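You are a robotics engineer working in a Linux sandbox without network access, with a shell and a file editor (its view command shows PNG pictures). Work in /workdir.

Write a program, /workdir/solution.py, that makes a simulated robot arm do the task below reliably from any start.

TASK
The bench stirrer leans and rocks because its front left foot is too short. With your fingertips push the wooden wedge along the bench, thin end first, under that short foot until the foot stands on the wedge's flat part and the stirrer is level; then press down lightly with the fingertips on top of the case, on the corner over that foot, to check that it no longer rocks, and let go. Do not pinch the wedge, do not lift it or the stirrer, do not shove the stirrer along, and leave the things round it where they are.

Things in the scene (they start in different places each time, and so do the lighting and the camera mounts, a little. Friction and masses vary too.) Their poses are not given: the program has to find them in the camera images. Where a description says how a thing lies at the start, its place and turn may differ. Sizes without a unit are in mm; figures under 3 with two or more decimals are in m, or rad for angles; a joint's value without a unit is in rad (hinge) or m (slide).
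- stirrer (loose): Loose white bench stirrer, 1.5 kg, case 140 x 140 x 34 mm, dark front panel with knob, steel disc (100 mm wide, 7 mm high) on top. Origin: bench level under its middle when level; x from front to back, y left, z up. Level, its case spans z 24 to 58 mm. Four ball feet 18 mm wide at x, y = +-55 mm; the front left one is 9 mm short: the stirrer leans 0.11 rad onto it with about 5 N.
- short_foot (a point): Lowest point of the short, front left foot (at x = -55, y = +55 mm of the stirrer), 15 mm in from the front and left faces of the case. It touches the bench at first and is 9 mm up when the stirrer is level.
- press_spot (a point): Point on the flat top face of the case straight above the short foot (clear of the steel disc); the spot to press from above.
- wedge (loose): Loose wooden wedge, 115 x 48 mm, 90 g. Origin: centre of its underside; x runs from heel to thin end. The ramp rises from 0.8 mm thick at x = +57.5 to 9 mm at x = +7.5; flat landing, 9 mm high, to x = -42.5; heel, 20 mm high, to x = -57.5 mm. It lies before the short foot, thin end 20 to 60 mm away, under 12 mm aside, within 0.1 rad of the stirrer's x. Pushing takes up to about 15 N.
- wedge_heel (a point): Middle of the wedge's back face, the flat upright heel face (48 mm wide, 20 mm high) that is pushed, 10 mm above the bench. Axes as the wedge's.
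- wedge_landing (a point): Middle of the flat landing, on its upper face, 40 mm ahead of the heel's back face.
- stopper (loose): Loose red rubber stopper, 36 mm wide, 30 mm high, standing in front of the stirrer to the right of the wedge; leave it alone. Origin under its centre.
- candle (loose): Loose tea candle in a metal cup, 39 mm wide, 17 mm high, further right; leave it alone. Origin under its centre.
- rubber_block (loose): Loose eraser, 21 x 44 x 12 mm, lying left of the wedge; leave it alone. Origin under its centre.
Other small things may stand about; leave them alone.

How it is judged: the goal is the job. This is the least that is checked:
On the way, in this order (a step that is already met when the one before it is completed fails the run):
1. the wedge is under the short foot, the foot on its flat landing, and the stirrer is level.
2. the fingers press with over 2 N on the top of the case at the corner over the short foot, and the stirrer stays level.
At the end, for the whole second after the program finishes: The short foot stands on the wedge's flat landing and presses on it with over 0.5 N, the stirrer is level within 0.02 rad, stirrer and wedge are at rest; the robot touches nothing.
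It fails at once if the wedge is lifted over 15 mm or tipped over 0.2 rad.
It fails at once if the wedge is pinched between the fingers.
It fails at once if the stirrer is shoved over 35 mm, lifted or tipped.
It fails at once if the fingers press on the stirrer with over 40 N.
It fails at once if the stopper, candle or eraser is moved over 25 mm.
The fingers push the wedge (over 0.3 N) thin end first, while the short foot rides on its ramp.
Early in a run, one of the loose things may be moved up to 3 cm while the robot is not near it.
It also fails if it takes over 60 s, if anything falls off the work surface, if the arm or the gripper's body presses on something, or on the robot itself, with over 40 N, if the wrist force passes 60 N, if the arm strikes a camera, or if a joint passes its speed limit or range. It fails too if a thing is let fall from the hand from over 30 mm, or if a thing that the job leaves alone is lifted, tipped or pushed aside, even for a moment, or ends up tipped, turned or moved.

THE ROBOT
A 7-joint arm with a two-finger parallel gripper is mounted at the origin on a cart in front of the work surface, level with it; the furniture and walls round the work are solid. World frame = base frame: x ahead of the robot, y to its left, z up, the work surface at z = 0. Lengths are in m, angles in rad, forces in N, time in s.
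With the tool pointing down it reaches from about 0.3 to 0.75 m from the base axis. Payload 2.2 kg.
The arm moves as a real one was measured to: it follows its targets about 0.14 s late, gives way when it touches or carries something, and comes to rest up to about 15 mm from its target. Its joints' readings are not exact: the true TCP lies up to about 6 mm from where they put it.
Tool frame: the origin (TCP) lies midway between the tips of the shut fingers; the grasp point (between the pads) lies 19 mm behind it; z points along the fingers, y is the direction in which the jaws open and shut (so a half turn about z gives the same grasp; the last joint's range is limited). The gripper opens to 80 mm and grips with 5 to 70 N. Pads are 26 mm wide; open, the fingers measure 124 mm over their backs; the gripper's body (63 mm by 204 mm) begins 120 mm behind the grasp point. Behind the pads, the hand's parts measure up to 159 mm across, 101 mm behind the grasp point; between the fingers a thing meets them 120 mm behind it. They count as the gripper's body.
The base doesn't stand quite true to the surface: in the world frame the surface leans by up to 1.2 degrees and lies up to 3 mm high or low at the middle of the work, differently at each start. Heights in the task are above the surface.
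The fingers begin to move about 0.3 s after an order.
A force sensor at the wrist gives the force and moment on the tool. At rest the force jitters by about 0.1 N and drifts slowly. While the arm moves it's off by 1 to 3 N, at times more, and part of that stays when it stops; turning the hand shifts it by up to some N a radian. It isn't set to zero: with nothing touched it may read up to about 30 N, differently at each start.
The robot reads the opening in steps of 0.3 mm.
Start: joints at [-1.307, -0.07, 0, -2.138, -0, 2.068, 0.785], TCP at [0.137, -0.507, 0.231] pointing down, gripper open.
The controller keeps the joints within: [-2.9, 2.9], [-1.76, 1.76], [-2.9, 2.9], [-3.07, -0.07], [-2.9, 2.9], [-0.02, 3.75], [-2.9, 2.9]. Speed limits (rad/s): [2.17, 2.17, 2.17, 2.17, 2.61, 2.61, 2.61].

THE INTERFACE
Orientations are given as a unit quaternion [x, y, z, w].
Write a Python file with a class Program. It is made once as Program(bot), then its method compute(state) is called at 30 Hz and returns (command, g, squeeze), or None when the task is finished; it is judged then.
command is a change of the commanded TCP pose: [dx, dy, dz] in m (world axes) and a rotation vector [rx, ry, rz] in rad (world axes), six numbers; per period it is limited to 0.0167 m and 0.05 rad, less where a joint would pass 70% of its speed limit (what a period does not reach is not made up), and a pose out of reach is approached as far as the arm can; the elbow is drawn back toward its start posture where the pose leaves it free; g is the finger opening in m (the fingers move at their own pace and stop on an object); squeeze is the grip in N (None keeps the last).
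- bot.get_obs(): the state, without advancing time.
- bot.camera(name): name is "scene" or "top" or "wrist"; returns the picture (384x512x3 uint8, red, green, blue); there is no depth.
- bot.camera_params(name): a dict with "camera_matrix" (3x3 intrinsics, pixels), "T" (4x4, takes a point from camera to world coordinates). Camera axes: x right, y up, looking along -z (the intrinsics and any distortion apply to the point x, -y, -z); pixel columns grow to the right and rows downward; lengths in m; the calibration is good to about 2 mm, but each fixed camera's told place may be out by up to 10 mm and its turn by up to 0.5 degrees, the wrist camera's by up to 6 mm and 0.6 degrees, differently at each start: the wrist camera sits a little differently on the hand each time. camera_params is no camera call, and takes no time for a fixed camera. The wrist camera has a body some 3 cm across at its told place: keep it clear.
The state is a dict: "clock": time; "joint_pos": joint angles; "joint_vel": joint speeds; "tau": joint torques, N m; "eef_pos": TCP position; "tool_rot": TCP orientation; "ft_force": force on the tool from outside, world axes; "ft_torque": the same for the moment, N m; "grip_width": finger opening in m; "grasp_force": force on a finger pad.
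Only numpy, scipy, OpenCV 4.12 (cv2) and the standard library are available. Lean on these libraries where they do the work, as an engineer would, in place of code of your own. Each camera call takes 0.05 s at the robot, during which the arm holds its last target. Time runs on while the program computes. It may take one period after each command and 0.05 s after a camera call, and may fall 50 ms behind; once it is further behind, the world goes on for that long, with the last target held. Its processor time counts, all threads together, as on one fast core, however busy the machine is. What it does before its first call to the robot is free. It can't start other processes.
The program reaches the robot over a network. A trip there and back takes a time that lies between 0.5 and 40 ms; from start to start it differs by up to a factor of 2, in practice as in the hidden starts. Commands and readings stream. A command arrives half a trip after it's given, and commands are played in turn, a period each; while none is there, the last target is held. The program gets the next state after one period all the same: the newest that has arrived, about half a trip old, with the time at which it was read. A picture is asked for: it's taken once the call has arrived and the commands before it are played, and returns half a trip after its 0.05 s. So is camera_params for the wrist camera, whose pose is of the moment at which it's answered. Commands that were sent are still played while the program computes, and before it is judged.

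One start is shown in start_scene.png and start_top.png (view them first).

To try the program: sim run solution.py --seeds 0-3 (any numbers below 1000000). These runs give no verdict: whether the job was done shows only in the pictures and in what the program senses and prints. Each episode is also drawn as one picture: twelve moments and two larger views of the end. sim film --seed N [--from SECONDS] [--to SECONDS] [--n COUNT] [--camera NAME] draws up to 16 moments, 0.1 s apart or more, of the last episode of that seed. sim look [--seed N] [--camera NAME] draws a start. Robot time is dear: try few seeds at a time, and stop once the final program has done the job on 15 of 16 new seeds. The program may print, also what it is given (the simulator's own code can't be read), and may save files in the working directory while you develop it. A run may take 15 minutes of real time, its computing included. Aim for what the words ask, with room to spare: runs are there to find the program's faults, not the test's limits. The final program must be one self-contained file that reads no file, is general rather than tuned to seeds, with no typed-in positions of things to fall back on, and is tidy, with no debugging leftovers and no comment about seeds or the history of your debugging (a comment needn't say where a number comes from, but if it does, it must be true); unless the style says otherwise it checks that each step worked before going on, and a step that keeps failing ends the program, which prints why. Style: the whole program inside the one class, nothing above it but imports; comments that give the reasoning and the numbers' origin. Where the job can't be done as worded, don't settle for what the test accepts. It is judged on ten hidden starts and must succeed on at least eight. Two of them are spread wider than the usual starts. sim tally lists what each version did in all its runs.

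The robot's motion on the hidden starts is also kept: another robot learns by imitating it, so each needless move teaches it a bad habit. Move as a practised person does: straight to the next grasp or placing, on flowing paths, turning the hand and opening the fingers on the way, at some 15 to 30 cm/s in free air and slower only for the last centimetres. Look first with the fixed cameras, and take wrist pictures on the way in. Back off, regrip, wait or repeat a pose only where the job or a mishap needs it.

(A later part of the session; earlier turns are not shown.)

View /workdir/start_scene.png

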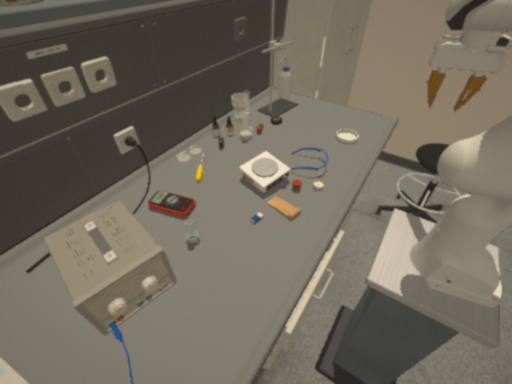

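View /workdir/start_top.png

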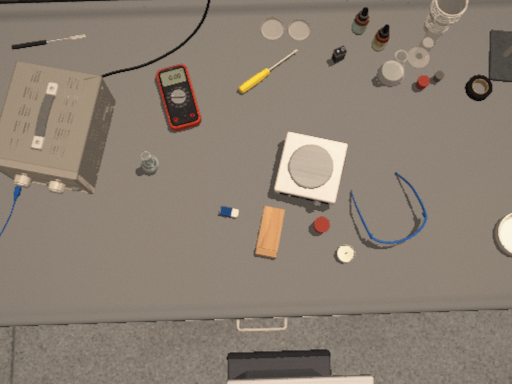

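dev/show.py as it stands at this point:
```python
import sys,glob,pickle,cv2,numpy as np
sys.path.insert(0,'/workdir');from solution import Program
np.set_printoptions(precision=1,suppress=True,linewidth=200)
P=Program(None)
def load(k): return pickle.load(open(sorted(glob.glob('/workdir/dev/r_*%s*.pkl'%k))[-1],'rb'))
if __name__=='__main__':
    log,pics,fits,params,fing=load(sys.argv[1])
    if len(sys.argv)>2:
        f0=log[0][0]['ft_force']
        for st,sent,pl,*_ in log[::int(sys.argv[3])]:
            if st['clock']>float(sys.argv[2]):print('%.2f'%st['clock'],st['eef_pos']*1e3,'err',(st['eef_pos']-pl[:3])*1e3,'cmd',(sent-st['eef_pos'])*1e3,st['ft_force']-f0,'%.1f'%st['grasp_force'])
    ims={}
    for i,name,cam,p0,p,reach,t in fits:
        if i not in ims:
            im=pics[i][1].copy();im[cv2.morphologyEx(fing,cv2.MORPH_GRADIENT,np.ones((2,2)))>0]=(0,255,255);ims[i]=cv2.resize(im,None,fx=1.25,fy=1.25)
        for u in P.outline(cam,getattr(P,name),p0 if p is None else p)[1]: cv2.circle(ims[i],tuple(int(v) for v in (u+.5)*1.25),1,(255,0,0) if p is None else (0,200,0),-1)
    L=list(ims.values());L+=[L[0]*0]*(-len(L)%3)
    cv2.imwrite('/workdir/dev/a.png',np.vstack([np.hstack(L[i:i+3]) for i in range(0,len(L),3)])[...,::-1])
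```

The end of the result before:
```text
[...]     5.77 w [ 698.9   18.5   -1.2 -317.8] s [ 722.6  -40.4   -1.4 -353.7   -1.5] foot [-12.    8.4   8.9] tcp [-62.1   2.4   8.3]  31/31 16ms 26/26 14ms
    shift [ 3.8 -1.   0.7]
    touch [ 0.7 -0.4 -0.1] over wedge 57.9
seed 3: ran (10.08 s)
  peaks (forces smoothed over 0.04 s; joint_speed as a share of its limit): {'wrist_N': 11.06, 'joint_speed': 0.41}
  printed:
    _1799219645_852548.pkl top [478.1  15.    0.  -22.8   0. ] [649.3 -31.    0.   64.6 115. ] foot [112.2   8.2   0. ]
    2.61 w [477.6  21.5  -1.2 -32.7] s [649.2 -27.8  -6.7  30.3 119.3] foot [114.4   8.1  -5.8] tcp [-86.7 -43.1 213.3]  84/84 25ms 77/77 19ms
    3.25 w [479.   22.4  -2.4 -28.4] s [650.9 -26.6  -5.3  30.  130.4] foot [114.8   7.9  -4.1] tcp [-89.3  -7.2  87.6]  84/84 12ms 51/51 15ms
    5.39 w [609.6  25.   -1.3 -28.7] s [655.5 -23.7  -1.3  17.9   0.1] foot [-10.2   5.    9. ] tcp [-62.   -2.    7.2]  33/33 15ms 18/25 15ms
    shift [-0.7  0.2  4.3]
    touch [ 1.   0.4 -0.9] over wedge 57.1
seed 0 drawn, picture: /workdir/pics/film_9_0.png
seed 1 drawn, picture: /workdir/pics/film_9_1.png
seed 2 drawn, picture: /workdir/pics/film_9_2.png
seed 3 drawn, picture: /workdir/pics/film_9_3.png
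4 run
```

```bash
cd /workdir; python3 dev/show.py 569238 4.3 1 | head -60; cp dev/a.png dev/b.png;  python3 dev/show.py 406061 4.2 2; cp dev/a.png dev/c.png; python3 dev/show.py 716506; python3 -c "
import cv2,numpy as np
cv2.imwrite('dev/a.png',np.vstack([cv2.imread('dev/%s.png'%k) for k in 'bca']))"; sim tally
```

View /workdir/dev/a.png

View /workdir/pics/film_9_1.png

```text
4.32 [475.5 237.1  57. ] err [0.3 1.  0.9] cmd [  2.5   4.7 -29.5] [-0.9 -1.  -0.2] 0.0
4.35 [475.3 237.4  51.8] err [0.2 1.4 0.9] cmd [  4.7   4.5 -27.3] [-0.8 -1.8 -0.8] 0.0
4.38 [475.1 237.5  46.7] err [0.1 1.7 0.6] cmd [  6.1   3.9 -25. ] [-1.6 -0.7 -0.5] 0.0
4.42 [474.8 237.6  41.8] err [-0.2  2.1  0.2] cmd [  7.2   3.  -22.4] [-1.2 -0.6 -0.3] 0.0
4.45 [474.6 237.6  37.1] err [-0.6  2.3 -0.3] cmd [  8.2   2.3 -19.5] [-0.5 -0.8 -0.9] 0.0
4.48 [474.4 237.3  32.6] err [-1.   2.3 -0.9] cmd [  8.9   1.9 -16.6] [-1.1 -0.6 -0.7] 0.0
4.52 [474.3 236.9  28.6] err [-1.3  2.3 -1.4] cmd [  9.3   1.7 -13.7] [-1.  -1.1 -0.9] 0.0
4.55 [474.5 236.3  24.9] err [-1.4  2.1 -1.9] cmd [  9.4   1.8 -11. ] [-0.5 -0.6 -1. ] 0.0
4.58 [474.8 235.7  21.7] err [-1.3  1.8 -2.3] cmd [ 9.1  2.2 -8.5] [-0.7 -1.3 -0.8] 0.0
4.62 [475.3 235.1  19. ] err [-1.1  1.5 -2.5] cmd [ 8.5  2.6 -6.4] [-1.1 -1.4 -0.7] 0.0
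4.65 [475.8 234.4  16.7] err [-0.8  1.2 -2.7] cmd [ 7.6  3.1 -4.5] [-0.6 -1.3 -0.9] 0.0
4.68 [476.4 233.8  14.9] err [-0.4  0.9 -2.7] cmd [ 6.4  3.5 -2.9] [-0.9 -1.8 -0.3] 0.0
4.72 [477.  233.3  13.4] err [ 0.   0.6 -2.6] cmd [ 5.2  3.7 -1.7] [-0.6 -1.4 -0.4] 0.0
4.75 [477.5 232.9  12.3] err [ 0.4  0.4 -2.5] cmd [ 3.9  3.8 -0.7] [-0.6 -1.8 -0.3] 0.0
4.78 [477.8 232.6  11.5] err [ 0.6  0.2 -2.4] cmd [4.  3.4 0. ] [-0.7 -1.5 -0.7] 0.0
4.82 [478.  232.4  10.9] err [ 0.8  0.1 -2.2] cmd [6.9 2.  0.4] [-0.7 -1.4 -0.6] 0.0
4.85 [478.1 232.2  10.6] err [ 0.9 -0.  -2. ] cmd [11.  -1.   0.3] [-0.7 -1.5 -0.6] 0.0
4.88 [478.2 232.1  10.5] err [ 0.9 -0.1 -1.8] cmd [13.8 -2.4 -0.3] [-0.9 -1.2 -0.2] 0.0
4.92 [478.5 231.9  10.4] err [ 0.7 -0.2 -1.6] cmd [17.7 -3.6 -1. ] [-1.  -0.7 -0.4] 0.0
4.95 [479.1 231.5  10.6] err [ 0.4 -0.2 -1.4] cmd [22.5 -4.7 -2. ] [-1.6 -0.6 -0.7] 0.0
4.98 [480.2 231.   10.9] err [ 0.  -0.1 -1. ] cmd [27.6 -6.1 -2.9] [-1.6 -0.9 -0.3] 0.0
5.02 [481.9 230.3  11.3] err [-0.5 -0.  -0.7] cmd [32.8 -7.3 -3.8] [-1.8 -1.  -0.4] 0.0
5.05 [484.3 229.2  11.7] err [-1.1 -0.  -0.2] cmd [37.4 -8.2 -4.7] [-2.  -1.1 -0.3] 0.0
5.08 [487.5 227.9  12.2] err [-1.7  0.1  0.2] cmd [41.1 -8.8 -5.5] [-2.  -0.9 -0.7] 0.0
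5.12 [491.7 226.3  12.6] err [-2.1  0.2  0.7] cmd [43.6 -9.2 -6.3] [-2.4 -1.  -0.4] 0.0
5.15 [496.6 224.6  13.1] err [-2.3  0.4  1.2] cmd [44.6 -9.4 -7. ] [-3.  -1.3 -0.6] 0.0
5.18 [502.1 222.8  13.5] err [-2.5  0.7  1.6] cmd [44.6 -9.4 -7.5] [-1.8 -2.  -0.5] 0.0
5.22 [508.  220.9  13.7] err [-2.7  1.   1.8] cmd [44.7 -9.7 -7.8] [-0.8 -1.7  0.1] 0.0
5.25 [514.3 218.9  13.8] err [-2.7  1.3  1.9] cmd [44.1 -9.8 -7.9] [-1.3 -2.3  0.3] 0.0
5.28 [520.8 216.9  13.7] err [-2.4  1.6  1.8] cmd [42.8 -9.7 -7.8] [-0.5 -1.4 -0.4] 0.0
5.32 [526.9 214.8  13.4] err [-2.5  1.9  1.5] cmd [41.8 -9.6 -7.2] [-8.8  0.8  4.2] 5.8
5.35 [531.9 213.3  12.8] err [-3.6  2.6  0.8] cmd [ 42.4 -10.5  -5.9] [-5.9  0.3  5.5] 3.6
5.38 [536.9 212.2  12.4] err [-4.6  3.7  0.5] cmd [ 42.7 -11.9  -5.2] [-5.6  0.6  4.3] 3.2
5.42 [541.9 211.1  12.4] err [-5.4  4.8  0.4] cmd [ 42.7 -13.6  -4.9] [-6.1  0.7  3.6] 3.2
5.45 [546.7 210.   12.4] err [-6.1  5.7  0.5] cmd [ 42.4 -15.   -4.8] [-5.7  0.7  3.4] 2.8
5.48 [551.4 208.6  12.5] err [-6.6  6.2  0.6] cmd [ 41.8 -16.   -4.8] [-5.4  0.2  2.2] 2.6
5.52 [556.1 207.   12.5] err [-6.9  6.4  0.5] cmd [ 40.7 -16.3  -4.5] [-5.9  0.   3.2] 2.7
5.55 [560.8 205.1  12.4] err [-6.9  6.2  0.5] cmd [ 38.9 -15.9  -4.3] [-5.3  1.1  3.5] 2.7
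5.58 [565.5 203.   12.4] err [-6.4  5.7  0.5] cmd [ 36.4 -15.   -4.1] [-5.5  0.5  2.7] 2.6
5.62 [570.1 200.8  12.4] err [-5.6  4.9  0.5] cmd [ 33.4 -13.6  -3.9] [-5.3  0.7  2.6] 2.6
5.65 [574.7 198.5  12.4] err [-4.6  3.9  0.4] cmd [ 29.8 -11.7  -3.7] [-5.1  0.3  2.9] 2.5
5.68 [579.  196.2  12.3] err [-3.3  2.8  0.4] cmd [25.9 -9.7 -3.5] [-1.9 -0.4  1. ] 0.6
5.72 [583.6 193.9  12.3] err [-1.5  1.4  0.4] cmd [20.9 -7.1 -3.4] [-0.6 -1.3  0.5] 0.3
5.75 [588.  191.4  12.2] err [ 0.6 -0.1  0.3] cmd [15.5 -4.2 -3.1] [-1.2 -1.   1. ] 0.9
5.78 [591.4 189.4  11.8] err [ 2.1 -1.4 -0.1] cmd [11.2 -1.6 -2.3] [-3.8 -0.8  3.9] 2.9
5.82 [593.8 188.2  11.5] err [ 2.9 -2.  -0.4] cmd [ 8.3 -0.3 -1.6] [-3.9 -0.4  3.6] 2.7
5.85 [595.3 187.7  11.3] err [ 3.2 -2.1 -0.7] cmd [ 6.4  0.2 -0.9] [-3.8 -0.2  3.3] 2.7
5.88 [596.1 187.7  11.1] err [ 3.  -1.8 -0.8] cmd [ 5.3 -0.  -0.1] [-3.9 -0.5  3.7] 2.6
5.92 [596.4 187.8  11.1] err [ 2.6 -1.4 -0.8] cmd [ 4.4 -0.5  1.1] [-3.6 -0.4  3. ] 2.2
5.95 [596.4 187.8  11.1] err [ 2.1 -1.2 -0.8] cmd [ 2.9 -1.1  2.3] [-3.2 -0.8  2.7] 1.8
5.98 [596.4 187.8  11.1] err [ 1.9 -1.1 -0.8] cmd [ 1.2 -1.8  3.6] [-3.5 -0.6  2.4] 1.7
6.02 [596.3 187.8  11.1] err [ 1.7 -1.1 -0.8] cmd [ 1.1 -1.7  3.9] [-3.7 -0.2  2.8] 1.9
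6.12 [596.2 187.7  10.8] err [ 1.6 -1.2 -1.1] cmd [-0.3 -1.2  3.9] [-3.2 -0.4  1.8] 1.5
6.16 [596.2 187.7  10.7] err [ 1.5 -1.2 -1.2] cmd [-4.7 -0.2  5.4] [-3.1 -0.4  1.9] 1.4
6.19 [596.2 187.6  10.6] err [ 1.5 -1.2 -1.3] cmd [-9.4  0.7  7.4] [-2.9 -0.5  1.6] 1.4
6.22 [596.1 187.6  10.6] err [ 1.5 -1.3 -1.4] cmd [-12.4   1.7   8.7] [-2.9 -0.9  1.6] 1.3
6.26 [596.  187.7  10.5] err [ 1.7 -1.3 -1.5] cmd [-14.4   2.3   9.2] [-2.2 -1.3  1.4] 1.0
6.29 [595.8 187.9  10.3] err [ 2.  -1.3 -1.6] cmd [-15.7   2.5   9.4] [-0.8 -1.6  0.2] 0.2
6.33 [595.4 188.2  10.2] err [ 2.5 -1.2 -1.8] cmd [-18.1   3.1  11.5] [-0.3 -1.6  0.2] 0.0
6.36 [594.7 188.8  10. ] err [ 2.9 -1.1 -1.9] cmd [-18.1   2.6  14. ] [-0.  -1.6 -0.1] 0.0
4.27 [361.1 180.2  19.2] err [-1.8  1.7 -1.8] cmd [  9.2   3.9 -12.2] [-0.6  0.7 -0.6] 0.0
4.33 [361.4 180.6  13.8] err [-2.   2.6 -2.1] cmd [10.3  0.4 -7.7] [-1.1  0.9 -0.3] 0.0
4.40 [362.6 180.7  10.3] err [-1.3  3.2 -1.9] cmd [ 9.7 -3.1 -4.8] [-0.9  1.2 -0.1] 0.0
4.47 [364.3 179.9   8.2] err [ 0.3  2.7 -1.5] cmd [ 6.9 -2.3 -3.4] [-0.6  1.3 -0.4] 0.0
4.53 [366.2 178.    7.1] err [ 2.   0.9 -1.2] cmd [ 7.3  3.4 -4.1] [-0.3  1.1 -0.3] 0.0
4.60 [367.3 176.    6.5] err [ 2.7 -1.2 -1.2] cmd [13.1 10.4 -5.5] [-0.5  0.5  0.2] 0.0
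4.67 [368.7 175.6   6.2] err [ 1.6 -2.5 -1.4] cmd [23.5 16.9 -6.7] [-1.3  0.2 -0.3] 0.0
4.73 [372.2 177.1   6.4] err [-0.3 -2.7 -1.2] cmd [34.2 21.8 -7.5] [-1.7  0.4  0.1] 0.0
4.80 [378.8 180.3   7. ] err [-2.  -2.2 -0.5] cmd [41.4 24.8 -8.3] [-1.8  0.5  0.1] 0.0
4.87 [389. 185.   8.] err [-2.9 -1.2  0.5] cmd [43.6 23.3 -9.4] [-1.4  0.7 -0.1] 0.0
4.93 [401.2 190.5   8.9] err [-3.2  0.2  1.3] cmd [ 45.2  20.  -10.9] [-1.4  0.8 -0. ] 0.0
5.00 [414.5 196.3   9.4] err [-2.5  1.8  1.8] cmd [ 45.6  14.4 -12.3] [-1.5  0.6  0.5] 0.0
5.07 [428.  201.4   9.3] err [-1.6  2.7  1.7] cmd [ 42.9  11.2 -12. ] [-1.2  1.   0.2] 0.0
5.13 [438.  203.4   7.3] err [-4.   0.6 -0.3] cmd [44.1 13.9 -8. ] [-7.2 -0.8  6.7] 4.7
5.20 [447.4 204.8   6.2] err [-6.3 -1.7 -1.4] cmd [44.9 17.  -5.2] [-7.9 -0.7  6.4] 4.5
5.27 [457.1 206.4   6.2] err [-7.2 -3.7 -1.4] cmd [43.4 19.4 -4.3] [-6.8 -0.6  2.9] 3.6
5.33 [466.3 208.4   6.1] err [-7.3 -4.8 -1.5] cmd [40.2 20.2 -3.4] [-7.2 -1.1  2.6] 3.4
5.40 [475.3 211.3   6. ] err [-6.2 -4.4 -1.6] cmd [35.  18.6 -2.3] [-6.4 -1.3  2.1] 3.2
5.47 [483.4 214.6   5.8] err [-4.3 -3.2 -1.8] cmd [28.2 15.2 -1.3] [-5.8 -0.6  2.4] 3.1
5.53 [491.3 218.4   6. ] err [-1.1 -0.9 -1.5] cmd [19.4 10.1 -1.1] [-1.   1.1  0.5] 0.7
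5.60 [498.6 221.7   6.4] err [ 3.   1.3 -1.2] cmd [ 9.1  5.  -1.2] [-3.9  0.8  1. ] 2.3
5.67 [501.3 222.5   5.7] err [ 3.6  1.4 -1.8] cmd [5.1 3.6 1.3] [-5.8 -0.6  5.6] 3.9
5.73 [501.5 222.5   5.6] err [ 2.9  1.1 -2. ] cmd [1.6 1.8 5.3] [-4.2  0.4  2.9] 2.0
5.88 [501.4 222.5   5.2] err [ 2.7  1.1 -2.4] cmd [2.1 1.9 5.9] [-4.7 -0.4  4. ] 2.6
5.95 [501.5 222.5   5.3] err [ 2.7  1.1 -2.3] cmd [8.3 4.9 1.5] [-4.9 -0.2  3.2] 2.4
6.02 [501.4 222.5   5.2] err [ 2.4  1.  -2.3] cmd [12.7  6.4 -0.2] [-4.6  0.   3.8] 2.5
6.08 [501.6 222.6   5.2] err [ 1.2  0.6 -2.2] cmd [17.4  7.8 -0.7] [-5.7 -0.6  4.4] 3.1
6.15 [501.8 222.6   5.3] err [-0.9 -0.2 -1.8] cmd [21.6  9.1 -0.6] [-6.8 -0.6  3.4] 3.3
6.22 [502.5 222.6   5.4] err [-3.6 -1.3 -1.2] cmd [23.9 10.  -0.2] [-6.6 -0.2  1.9] 2.8
6.28 [504.  222.8   5.4] err [-5.4 -2.3 -0.7] cmd [23.9 10.6  0.4] [-6.8 -0.5  1.4] 3.0
6.35 [506.4 223.3   5.4] err [-5.6 -2.7 -0.4] cmd [21.8 10.7  0.9] [-6.6 -0.8  1. ] 2.9
6.42 [508.9 224.1   5.4] err [-4.4 -2.3 -0.3] cmd [15.6  8.3  4.7] [-6.  -0.4  1.7] 2.9
6.57 [511.6 225.2   5.3] err [-2.  -1.3 -0.3] cmd [6.3 3.8 3.9] [-4.2 -0.1  0.7] 2.1
6.63 [511.6 225.2   5.3] err [-2.  -1.3 -0.4] cmd [-3.3 -0.5  6.3] [-4.4 -0.   1.5] 2.3
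6.70 [511.6 225.2   5.1] err [-1.6 -1.2 -0.5] cmd [-8.8 -2.8  7.1] [-4.6 -0.4  3.6] 2.7
6.77 [511.4 225.1   5. ] err [-0.4 -0.8 -0.7] cmd [-11.1  -3.2   8.2] [-2.1  0.6  2. ] 1.2
6.83 [510.8 224.9   4.7] err [ 1.4 -0.2 -0.9] cmd [-12.3  -2.6  14. ] [-0.5  1.3 -0.3] 0.0
6.90 [509.3 224.1   4.3] err [ 2.6 -0.1 -1.8] cmd [-12.5  -4.6  23.4] [-0.5  0.8 -0.8] 0.0
6.97 [506.8 223.8   4.9] err [ 2.   0.2 -3.2] cmd [-9.8 -4.7 34. ] [-1.2  1.2 -0.8] 0.0
7.03 [505.8 223.5   8.4] err [ 1.6  0.1 -4.1] cmd [-10.2  -4.9  42.5] [-0.8  0.8 -1.6] 0.0
7.10 [506.1 223.1  15.4] err [ 2.  -0.3 -4.1] cmd [-11.5  -4.1  45.7] [-1.1  1.  -1. ] 0.0
7.17 [506.7 223.   25.5] err [ 2.7 -0.3 -3.1] cmd [-9.  -2.1 41.7] [-0.8  1.5 -1.3] 0.0
7.23 [507.2 223.4  37.6] err [ 3.  -0.  -1.4] cmd [ 0.8  2.  32.6] [-0.7  0.5 -0.8] 0.0
7.30 [507.7 223.8  49.5] err [2.3 0.1 0.4] cmd [ 7.9  4.1 20.8] [-1.   0.3 -0. ] 0.0
7.37 [509.  224.2  59.5] err [ 0.7 -0.2  1.9] cmd [19.5  9.2  3.5] [-1.6  0.7  1.4] 0.0
7.43 [511.9 224.6  66.2] err [-1.2 -0.8  2.5] cmd [30.4 11.6 -7.9] [-1.6  0.5  1.3] 0.0
7.50 [516.9 226.2  69.7] err [-3.  -0.8  2.5] cmd [ 38.    8.8 -10.6] [-1.7  0.5  1.3] 0.0
7.57 [524.4 228.4  70.8] err [-3.8 -0.6  2.2] cmd [38.3  7.5 -8.4] [-2.   1.   0.4] 0.0
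7.63 [534.1 230.2  70.3] err [-2.8 -0.9  1.5] cmd [32.2  7.2 -6.2] [-1.   0.9  0.2] 0.0
7.70 [544.4 231.3  69.1] err [-0.6 -1.6  0.4] cmd [22.2  7.7 -4.2] [-0.3  0.6  0.3] 0.0
7.77 [553.2 232.3  67.7] err [ 1.6 -2.1 -1. ] cmd [11.4  8.  -2.8] [0.2 0.4 0.6] 0.0
7.83 [559.4 233.6  66.2] err [ 3.1 -1.9 -2.2] cmd [ 3.7  7.8 -1.9] [-0.1  1.1  0.3] 0.0
7.90 [562.4 235.2  64.7] err [ 3.4 -0.9 -2.9] cmd [ 1.1  7.1 -1.6] [ 0.1  0.8 -0.1] 0.0
7.97 [562.7 236.8  63.4] err [ 2.8  0.4 -2.9] cmd [-1.6  3.5 -2. ] [0.5 0.9 0.1] 0.0
8.03 [562.1 238.3  62.6] err [ 2.1  1.9 -2.1] cmd [-1.1  0.6 -3. ] [-0.8  1.1 -0.1] 0.0
8.10 [561.9 239.4  62.3] err [ 1.8  3.  -0.8] cmd [-1.  -1.8 -5.1] [-0.8  1.3  0.4] 0.0
8.17 [561.8 239.6  61.8] err [1.7 3.2 0.4] cmd [-1.1 -2.6 -7.2] [-0.5  1.3  0.3] 0.0
8.23 [561.7 238.8  60.7] err [1.7 2.4 1.1] cmd [-1.3 -1.7 -8.4] [-0.7  1.6  0. ] 0.0
8.30 [561.6 237.5  59.1] err [1.6 1.1 1. ] cmd [-1.4  0.3 -8.5] [-0.9  1.   0.6] 0.0
8.37 [561.5 236.4  56.9] err [0. 0. 0.] cmd [-1.3  1.9 -7.7] [-1.9  1.4  3.1] 1.9
8.43 [561.9 236.7  56.4] err [ 0.4  0.3 -0.5] cmd [-1.7  1.5 -5.7] [-3.4 -0.1  7.1] 3.4
8.50 [561.9 236.7  56.4] err [ 0.3  0.3 -0.5] cmd [-1.7  1.5 -4.4] [-2.8  0.2  7.2] 3.5
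8.57 [561.9 236.7  56.4] err [ 0.4  0.3 -0.5] cmd [-1.7  1.5 -3. ] [-3.4  0.2  7.1] 3.6
8.63 [561.9 236.7  56.4] err [ 0.4  0.3 -0.5] cmd [-1.7  1.6 -1.7] [-3.4  0.3  7.2] 3.6
8.70 [561.9 236.7  56.5] err [ 0.4  0.3 -0.4] cmd [-1.7  1.6 -0.7] [-3.5  0.3  6.5] 3.2
8.77 [562.  236.7  56.6] err [ 0.4  0.3 -0.4] cmd [-1.7  1.5 -0.1] [-3.2  0.2  6. ] 3.0
8.83 [562.  236.7  56.6] err [ 0.4  0.3 -0.3] cmd [-1.8  1.5  0.3] [-3.5  0.4  5.8] 2.8
8.90 [562.  236.7  56.6] err [ 0.5  0.3 -0.3] cmd [-1.8  1.5  0.7] [-3.3  0.4  5.6] 2.6
8.97 [562.  236.7  56.7] err [ 0.5  0.3 -0.2] cmd [-2.3  1.6  2.6] [-3.3  0.3  5.2] 2.5
9.03 [562.  236.7  56.7] err [ 0.5  0.3 -0.2] cmd [-5.5  0.5 11.7] [-3.   0.2  4.8] 2.5
9.10 [562.  236.8  57.1] err [ 0.5  0.4 -0.2] cmd [-6.6  0.7 19.1] [-1.7  0.4  2. ] 1.1
9.17 [561.6 236.8  58.1] err [ 0.1  0.5 -0.7] cmd [-6.   0.6 26.3] [-0.7  0.9 -0.5] 0.0
9.23 [561.  236.8  60.6] err [-0.6  0.4 -1.7] cmd [-4.3  0.8 32.9] [-0.3  1.1 -0.7] 0.0
9.30 [560.6 236.6  65.4] err [-0.9  0.2 -2.5] cmd [-3.   1.4 36.7] [-0.4  1.3 -1. ] 0.0
9.37 [560.8 236.4  72.6] err [-0.7 -0.  -2.5] cmd [-2.8  2.2 35.8] [-0.8  0.4 -0.8] 0.0
9.43 [561.6 236.1  81.6] err [ 0.1 -0.2 -1.7] cmd [-3.9  3.1 30.2] [-0.6  1.  -0.1] 0.0
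9.50 [562.4 235.9  91.1] err [ 0.9 -0.4 -0.3] cmd [-5.5  3.8 22.1] [-0.6  0.9  0.1] 0.0
9.57 [562.9 235.9  99.3] err [ 1.4 -0.5  1.2] cmd [-6.6  4.  13.5] [-0.2  1.   1. ] 0.0
9.63 [562.7 236.2 105.1] err [ 1.2 -0.2  2.2] cmd [-7.   2.9  6.7] [-0.7  0.7  0.9] 0.0
9.70 [562.1 236.7 108.2] err [0.5 0.3 2.5] cmd [-5.8  1.2  2.1] [-0.4  0.9  1. ] 0.0
9.77 [561.5 237.5 108.9] err [-0.1  1.1  2.1] cmd [-2.2  0.5 -0.3] [-0.7  1.1  0.8] 0.0
9.83 [561.1 237.9 108.8] err [-0.4  1.5  1.9] cmd [-1.4 -0.1 -0.3] [-0.8  1.1 -0.2] 0.0
version 1, dev/grab.py: 2 runs, on seeds 0-1; peak wrist force 0 N, highest fall 0 mm, largest shift of a thing to be left alone 0 mm
version 2, dev/explore.py: 1 runs, on seeds 0; peak wrist force 7 N, highest fall 0 mm, largest shift of a thing to be left alone 20 mm
version 3, dev/run.py: 2 runs, on seeds 0; peak wrist force 7 N, highest fall 0 mm, largest shift of a thing to be left alone 12 mm
version 4, dev/run.py: 4 runs, on seeds 0-3; peak wrist force 11 N, highest fall 0 mm, largest shift of a thing to be left alone 13 mm
The program as it stands hasn't run.
```

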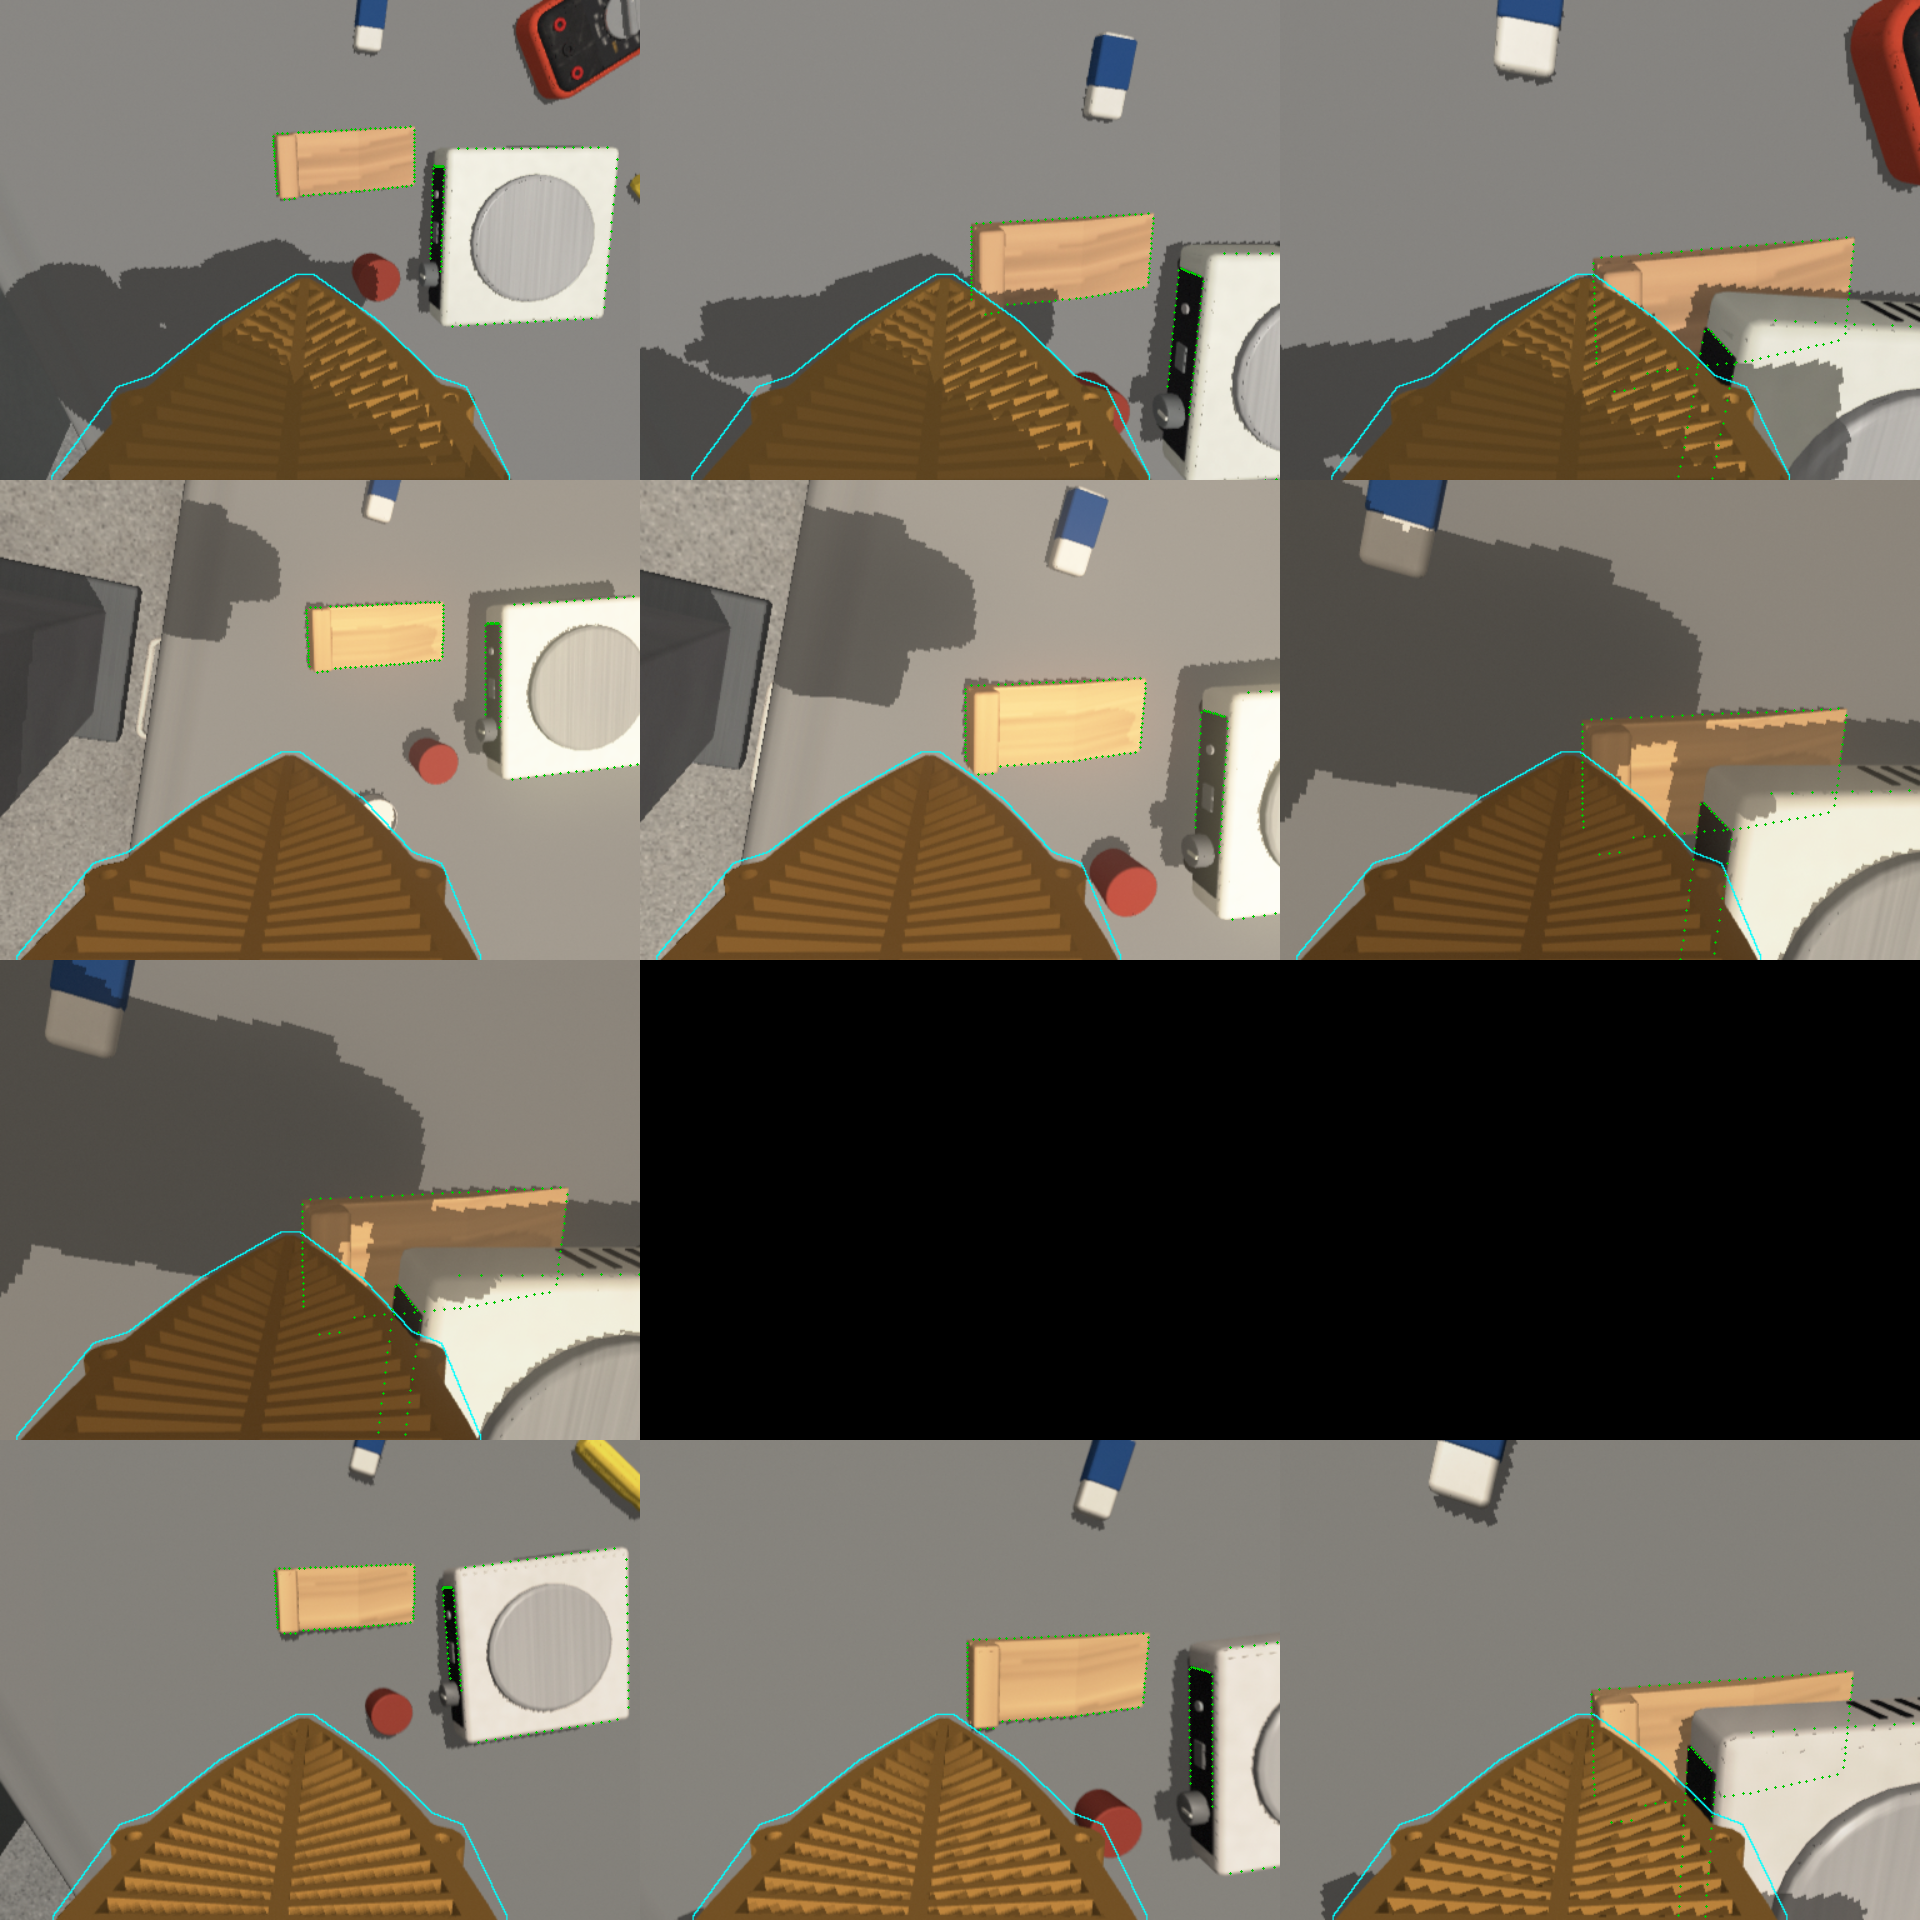

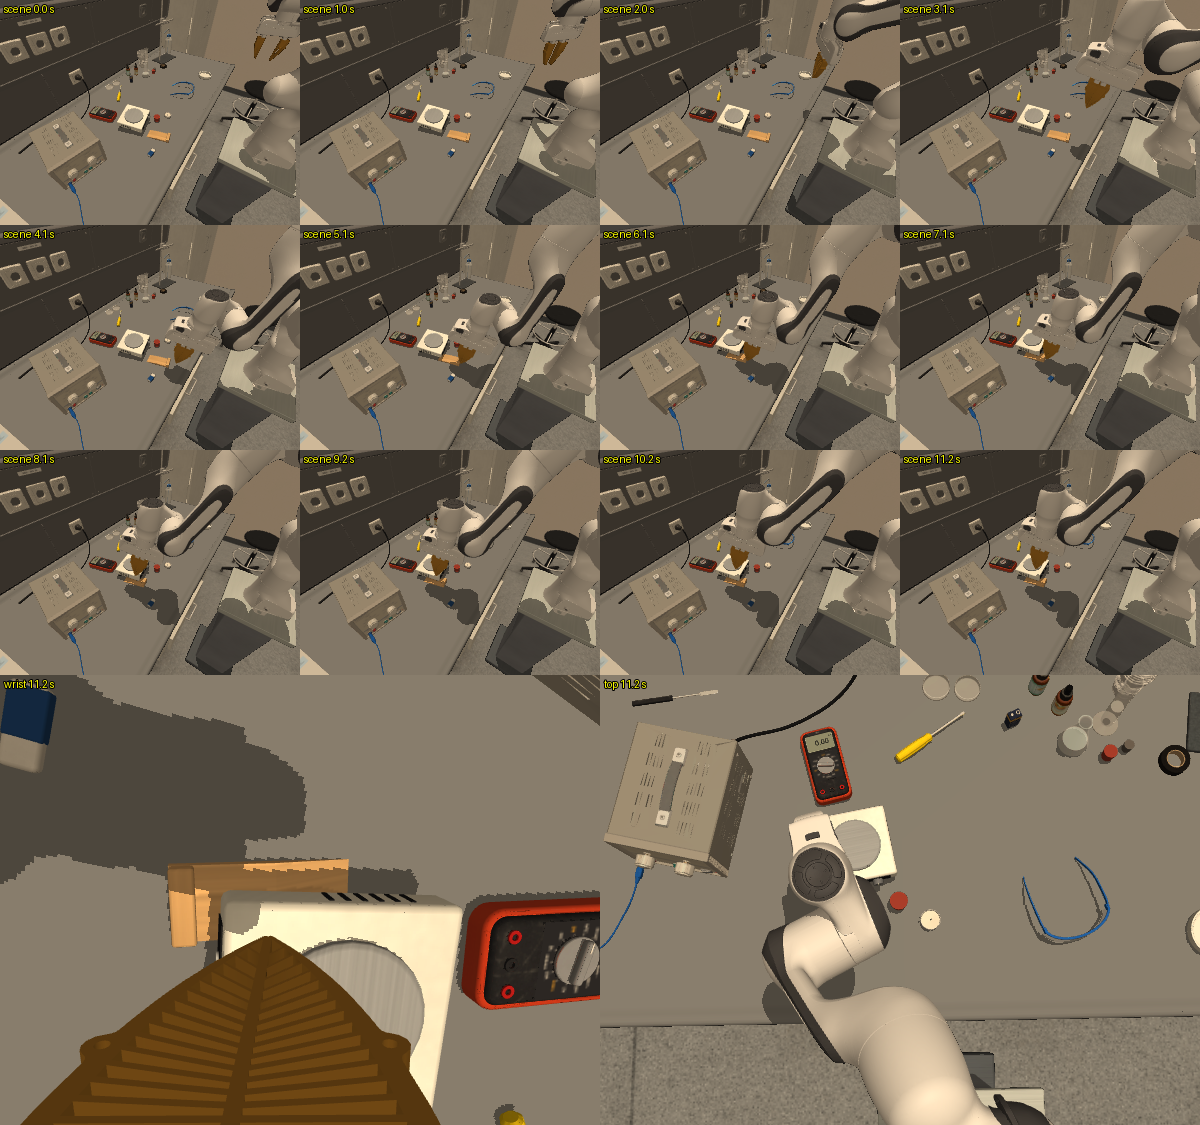

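```bash
cd /workdir; python3 - <<'E'
import pickle,glob,cv2,numpy as np
log,pics=pickle.load(open(sorted(glob.glob('dev/e_*.pkl'))[-1],'rb'))
T=[p[1][30:290,110:400] for p in pics if p[0]=='top']
T.append(cv2.absdiff(T[0],T[-1])*2)
cv2.imwrite('dev/a.png',cv2.resize(np.vstack([np.hstack(T[:2]),np.hstack(T[2:])]),None,fx=2.5,fy=2.5,interpolation=cv2.INTER_CUBIC)[...,::-1])
E
sim film --seed 1 --from 4.9 --to 6.4 --n 16 --camera top
```

View /workdir/dev/a.png

```text
picture: /workdir/pics/part_0_1.png
```

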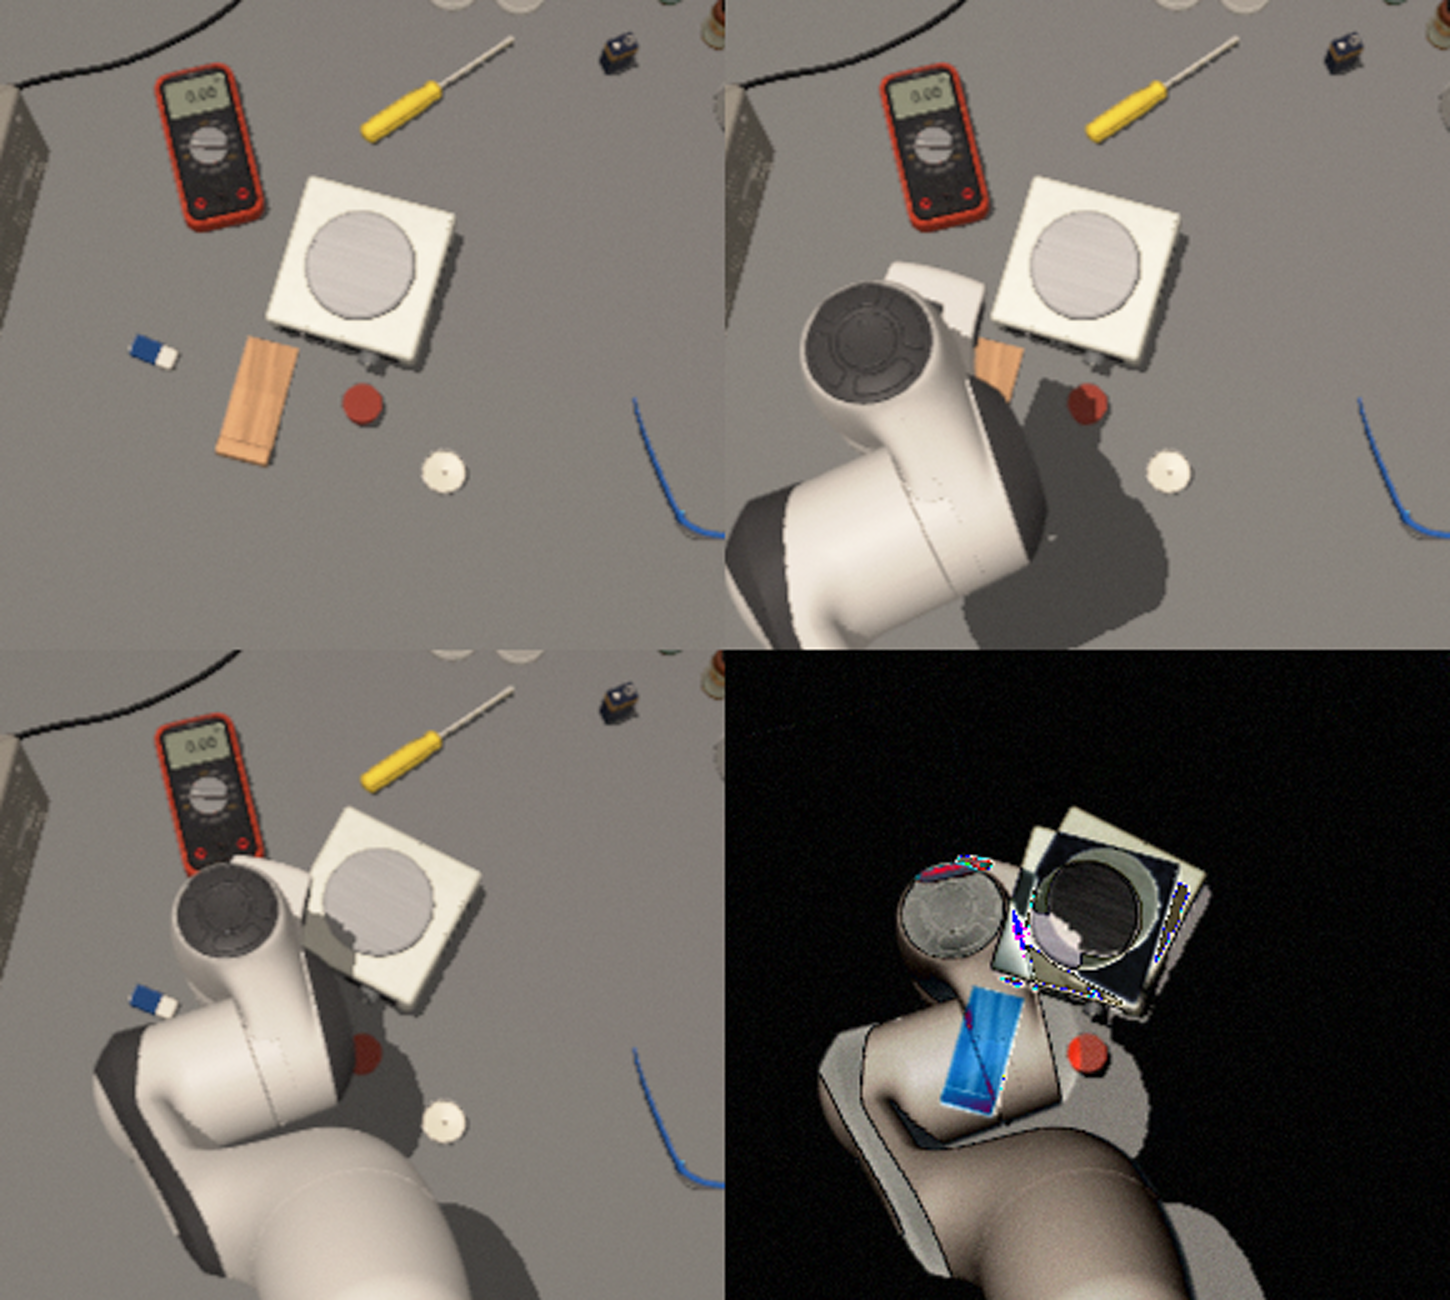

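```bash
cd /workdir; sim film --seed 1 --from 5.0 --to 5.7 --n 8 --camera wrist; python3 -c "
import cv2;print(cv2.imread('pics/part_0_1.png').shape)"; ls -t pics | head -3
```

View /workdir/pics/part_0_1.png

```text
picture: /workdir/pics/part_1_1.png
(900, 1200, 3)
part_1_1.png
part_0_1.png
film_9_3.png
```

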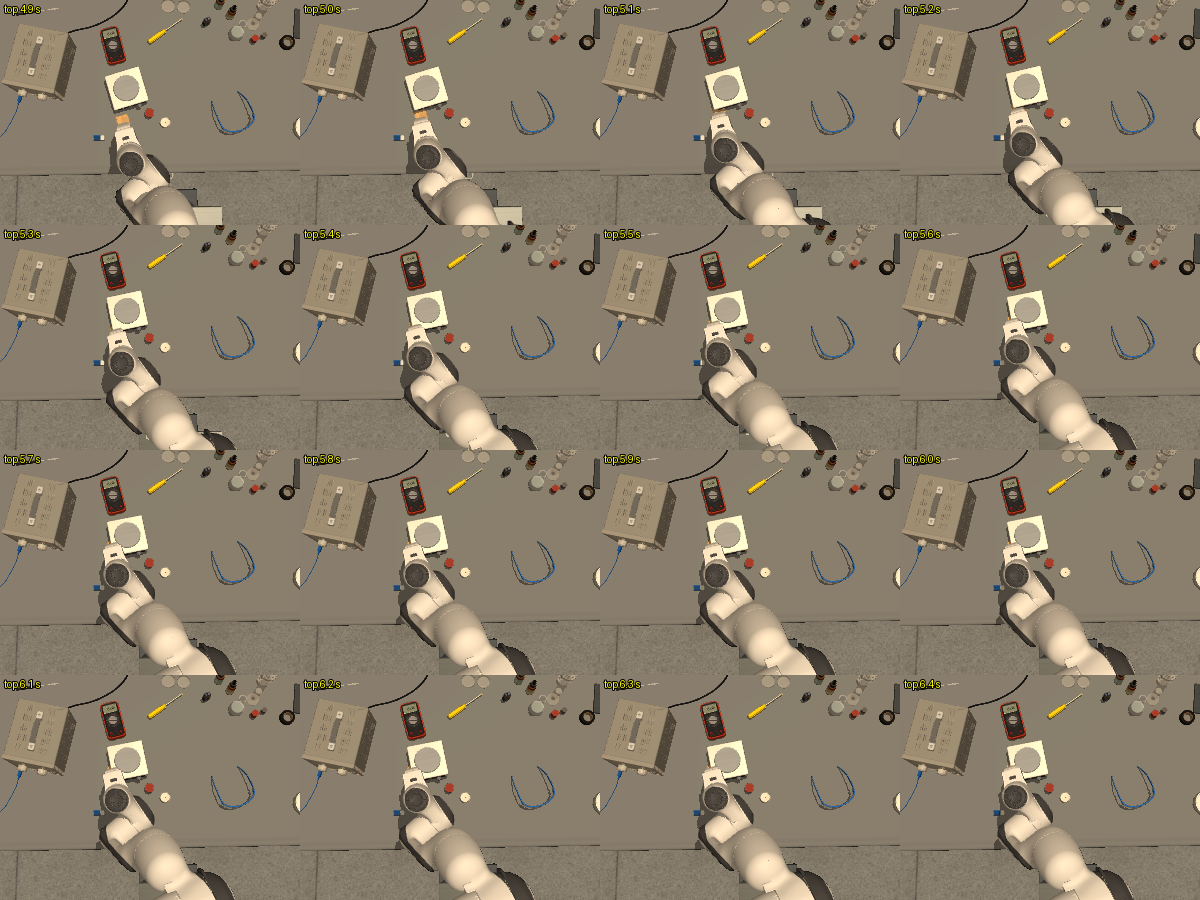

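```bash
cd /workdir; cat > dev/track.py <<'E'
import cv2,sys,numpy as np
im=cv2.imread(sys.argv[1]);F=[im[r*225:(r+1)*225,c*300:(c+1)*300] for r in range(im.shape[0]//225) for c in range(4)]
g=[cv2.resize(f[...,1].astype(np.float32),None,fx=3,fy=3,interpolation=cv2.INTER_CUBIC) for f in F]
x,y=int(sys.argv[2])*3,int(sys.argv[3])*3
T=g[0][y-66:y+10,x-60:x+70];W=np.array([[1,0,x-60],[0,1,y-66]],np.float32)
for i,a in enumerate(g):
    _,W=cv2.findTransformECC(T,a,W,cv2.MOTION_EUCLIDEAN,(3,100,1e-6),None,5)
    c=W@[60,66,1]-[x,y];print(i,(c*1.23).round(1),'%.1f mm  %.3f rad'%(np.hypot(*c)*1.23,np.arctan2(W[1,0],W[0,0])))
E
python3 dev/track.py pics/part_0_1.png 126 88; sim film --seed 0 --from 5.1 --to 6.2 --n 12 --camera top; python3 dev/track.py pics/part_2_0.png 149 80
```

```text
0 [ 0. -0.] 0.0 mm  0.000 rad
1 [ 0. -0.] 0.0 mm  0.000 rad
2 [ 0.3 -1.4] 1.5 mm  0.012 rad
3 [ 1.6 -5.4] 5.6 mm  0.050 rad
4 [ 2.6 -7.5] 7.9 mm  0.073 rad
5 [ 3.5 -8.7] 9.4 mm  0.081 rad
6 [ 4.1 -9.3] 10.1 mm  0.083 rad
7 [ 4.2 -9.1] 10.0 mm  0.084 rad
8 [ 4.1 -9.4] 10.3 mm  0.087 rad
9 [ 4.1 -9.3] 10.2 mm  0.086 rad
10 [ 4.1 -9.4] 10.2 mm  0.086 rad
11 [ 4.1 -9.4] 10.2 mm  0.086 rad
12 [ 4.1 -9.4] 10.3 mm  0.087 rad
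13 [ 4.1 -9.5] 10.3 mm  0.087 rad
14 [ 4.1 -9.5] 10.3 mm  0.087 rad
15 [ 4.1 -9.5] 10.3 mm  0.087 rad
picture: /workdir/pics/part_2_0.png
0 [-0. -0.] 0.0 mm  0.000 rad
1 [-0. -0.] 0.0 mm  -0.000 rad
2 [ 0. -0.] 0.1 mm  0.001 rad
3 [ 3.4 -3.2] 4.7 mm  0.016 rad
4 [ 5.5 -4.9] 7.4 mm  0.037 rad
5 [ 7. -6.] 9.1 mm  0.054 rad
6 [ 7.8 -7.4] 10.8 mm  0.096 rad
7 [ 7.7 -8.5] 11.5 mm  0.120 rad
8 [ 7.9 -8.9] 11.9 mm  0.123 rad
9 [ 7.9 -9.1] 12.0 mm  0.129 rad
10 [ 7.9 -8.8] 11.9 mm  0.121 rad
11 [ 8.  -8.8] 11.9 mm  0.122 rad
```

```bash
cd /workdir; for v in 0.11 0.3; do echo "s.STROKE_SPEED=$v" > dev/opts.py; echo "# $v" >> dev/run.py; sim run dev/run.py --seeds 1 | grep -v top; p=$(sim film --seed 1 --from 4.8 --to 6.3 --n 16 --camera top | cut -d' ' -f2); python3 dev/track.py $p 126 88 | tr '\n' '|'; echo; done; sim tally | tail -3; echo > dev/opts.py
```

```text
seed 1: ran (11.11 s)
  peaks (forces smoothed over 0.04 s; joint_speed as a share of its limit): {'wrist_N': 8.48, 'joint_speed': 0.4}
  printed:
    3.18 w [445.8 206.2   1.  250.2] s [612.  197.7  -3.3 270.6  72.5] foot [102.5   4.8  -1. ] tcp [-99.6 -18.8 211.4]  84/84 15ms 80/80 17ms
    3.83 w [448.5 204.4  -1.4 251.5] s [611.2 197.8  -1.8 283.   75.6] foot [99.   6.6  2.7] tcp [-91.2   2.5  87.1]  84/84 12ms 56/56 8ms
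    6.48 w [559.2 238.7  -3.1 270.6] s [617.3 194.5  -2.7 227.3 -30.8] foot [-8.2 -1.  11.8] tcp [-62.8  -0.1   9.8]  34/34 12ms 23/25 15ms
    shift [2.3 4.2 2.2]
    touch [ 1.5  0.4 -1. ] over wedge 59.7
seed 1 drawn, picture: /workdir/pics/film_10_1.png
1 run
0 [ 0. -0.] 0.0 mm  0.000 rad|1 [ 0. -0.] 0.0 mm  0.000 rad|2 [ 0. -0.] 0.0 mm  0.000 rad|3 [ 0. -0.] 0.0 mm  0.000 rad|4 [ 0. -0.] 0.0 mm  0.000 rad|5 [ 0. -0.] 0.0 mm  0.000 rad|6 [ 0.2 -1. ] 1.0 mm  0.006 rad|7 [ 1.1 -2.4] 2.7 mm  0.019 rad|8 [ 1.8 -3.1] 3.5 mm  0.023 rad|9 [ 2.5 -4.2] 4.9 mm  0.027 rad|10 [ 3.2 -5.2] 6.1 mm  0.032 rad|11 [ 3.6 -5.7] 6.8 mm  0.030 rad|12 [ 3.6 -5.4] 6.5 mm  0.030 rad|13 [ 3.6 -5.5] 6.5 mm  0.031 rad|14 [ 3.6 -5.4] 6.5 mm  0.031 rad|15 [ 3.6 -5.5] 6.5 mm  0.031 rad|
seed 1: ran (10.41 s)
  peaks (forces smoothed over 0.04 s; joint_speed as a share of its limit): {'wrist_N': 9.64, 'joint_speed': 0.4}
  printed:
    3.18 w [445.8 206.2   1.  250.2] s [612.  197.7  -3.3 270.6  72.5] foot [102.5   4.8  -1. ] tcp [-99.6 -18.8 211.4]  84/84 16ms 80/80 18ms
    3.83 w [448.5 204.4  -1.4 251.5] s [611.2 197.8  -1.8 283.   75.6] foot [99.   6.6  2.7] tcp [-91.2   2.5  87.1]  84/84 12ms 56/56 12ms
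    5.78 w [563.8 238.3  -3.2 243.5] s [624.1 203.5  -2.9 275.4 -41.7] foot [-6.3  4.6 12.6] tcp [-63.4  -0.6   8.2]  33/33 12ms 20/27 15ms
    shift [2.3 4.2 2.2]
    touch [ 1.2  1.1 -1.7] over wedge 59.8
seed 1 drawn, picture: /workdir/pics/film_11_1.png
1 run
0 [ 0. -0.] 0.0 mm  0.000 rad|1 [ 0. -0.] 0.0 mm  0.000 rad|2 [ 0. -0.] 0.0 mm  0.000 rad|3 [ 1.1 -4.1] 4.3 mm  0.040 rad|4 [ 2.4 -7.5] 7.8 mm  0.074 rad|5 [ 3.2 -9.1] 9.6 mm  0.093 rad|6 [  4. -10.] 10.8 mm  0.093 rad|7 [ 4.  -9.9] 10.7 mm  0.091 rad|8 [  4. -10.] 10.8 mm  0.093 rad|9 [  4. -10.] 10.7 mm  0.094 rad|10 [  4. -10.] 10.7 mm  0.094 rad|11 [  4. -10.] 10.8 mm  0.094 rad|12 [  4. -10.] 10.8 mm  0.094 rad|13 [  4. -10.] 10.8 mm  0.094 rad|14 [  4. -10.] 10.8 mm  0.094 rad|15 [  4. -10.] 10.8 mm  0.094 rad|
version 5, dev/run.py: 1 runs, on seeds 1; peak wrist force 8 N, highest fall 0 mm, largest shift of a thing to be left alone 9 mm
version 6, dev/run.py: 1 runs, on seeds 1; peak wrist force 10 N, highest fall 0 mm, largest shift of a thing to be left alone 14 mm
The program as it stands hasn't run.
```

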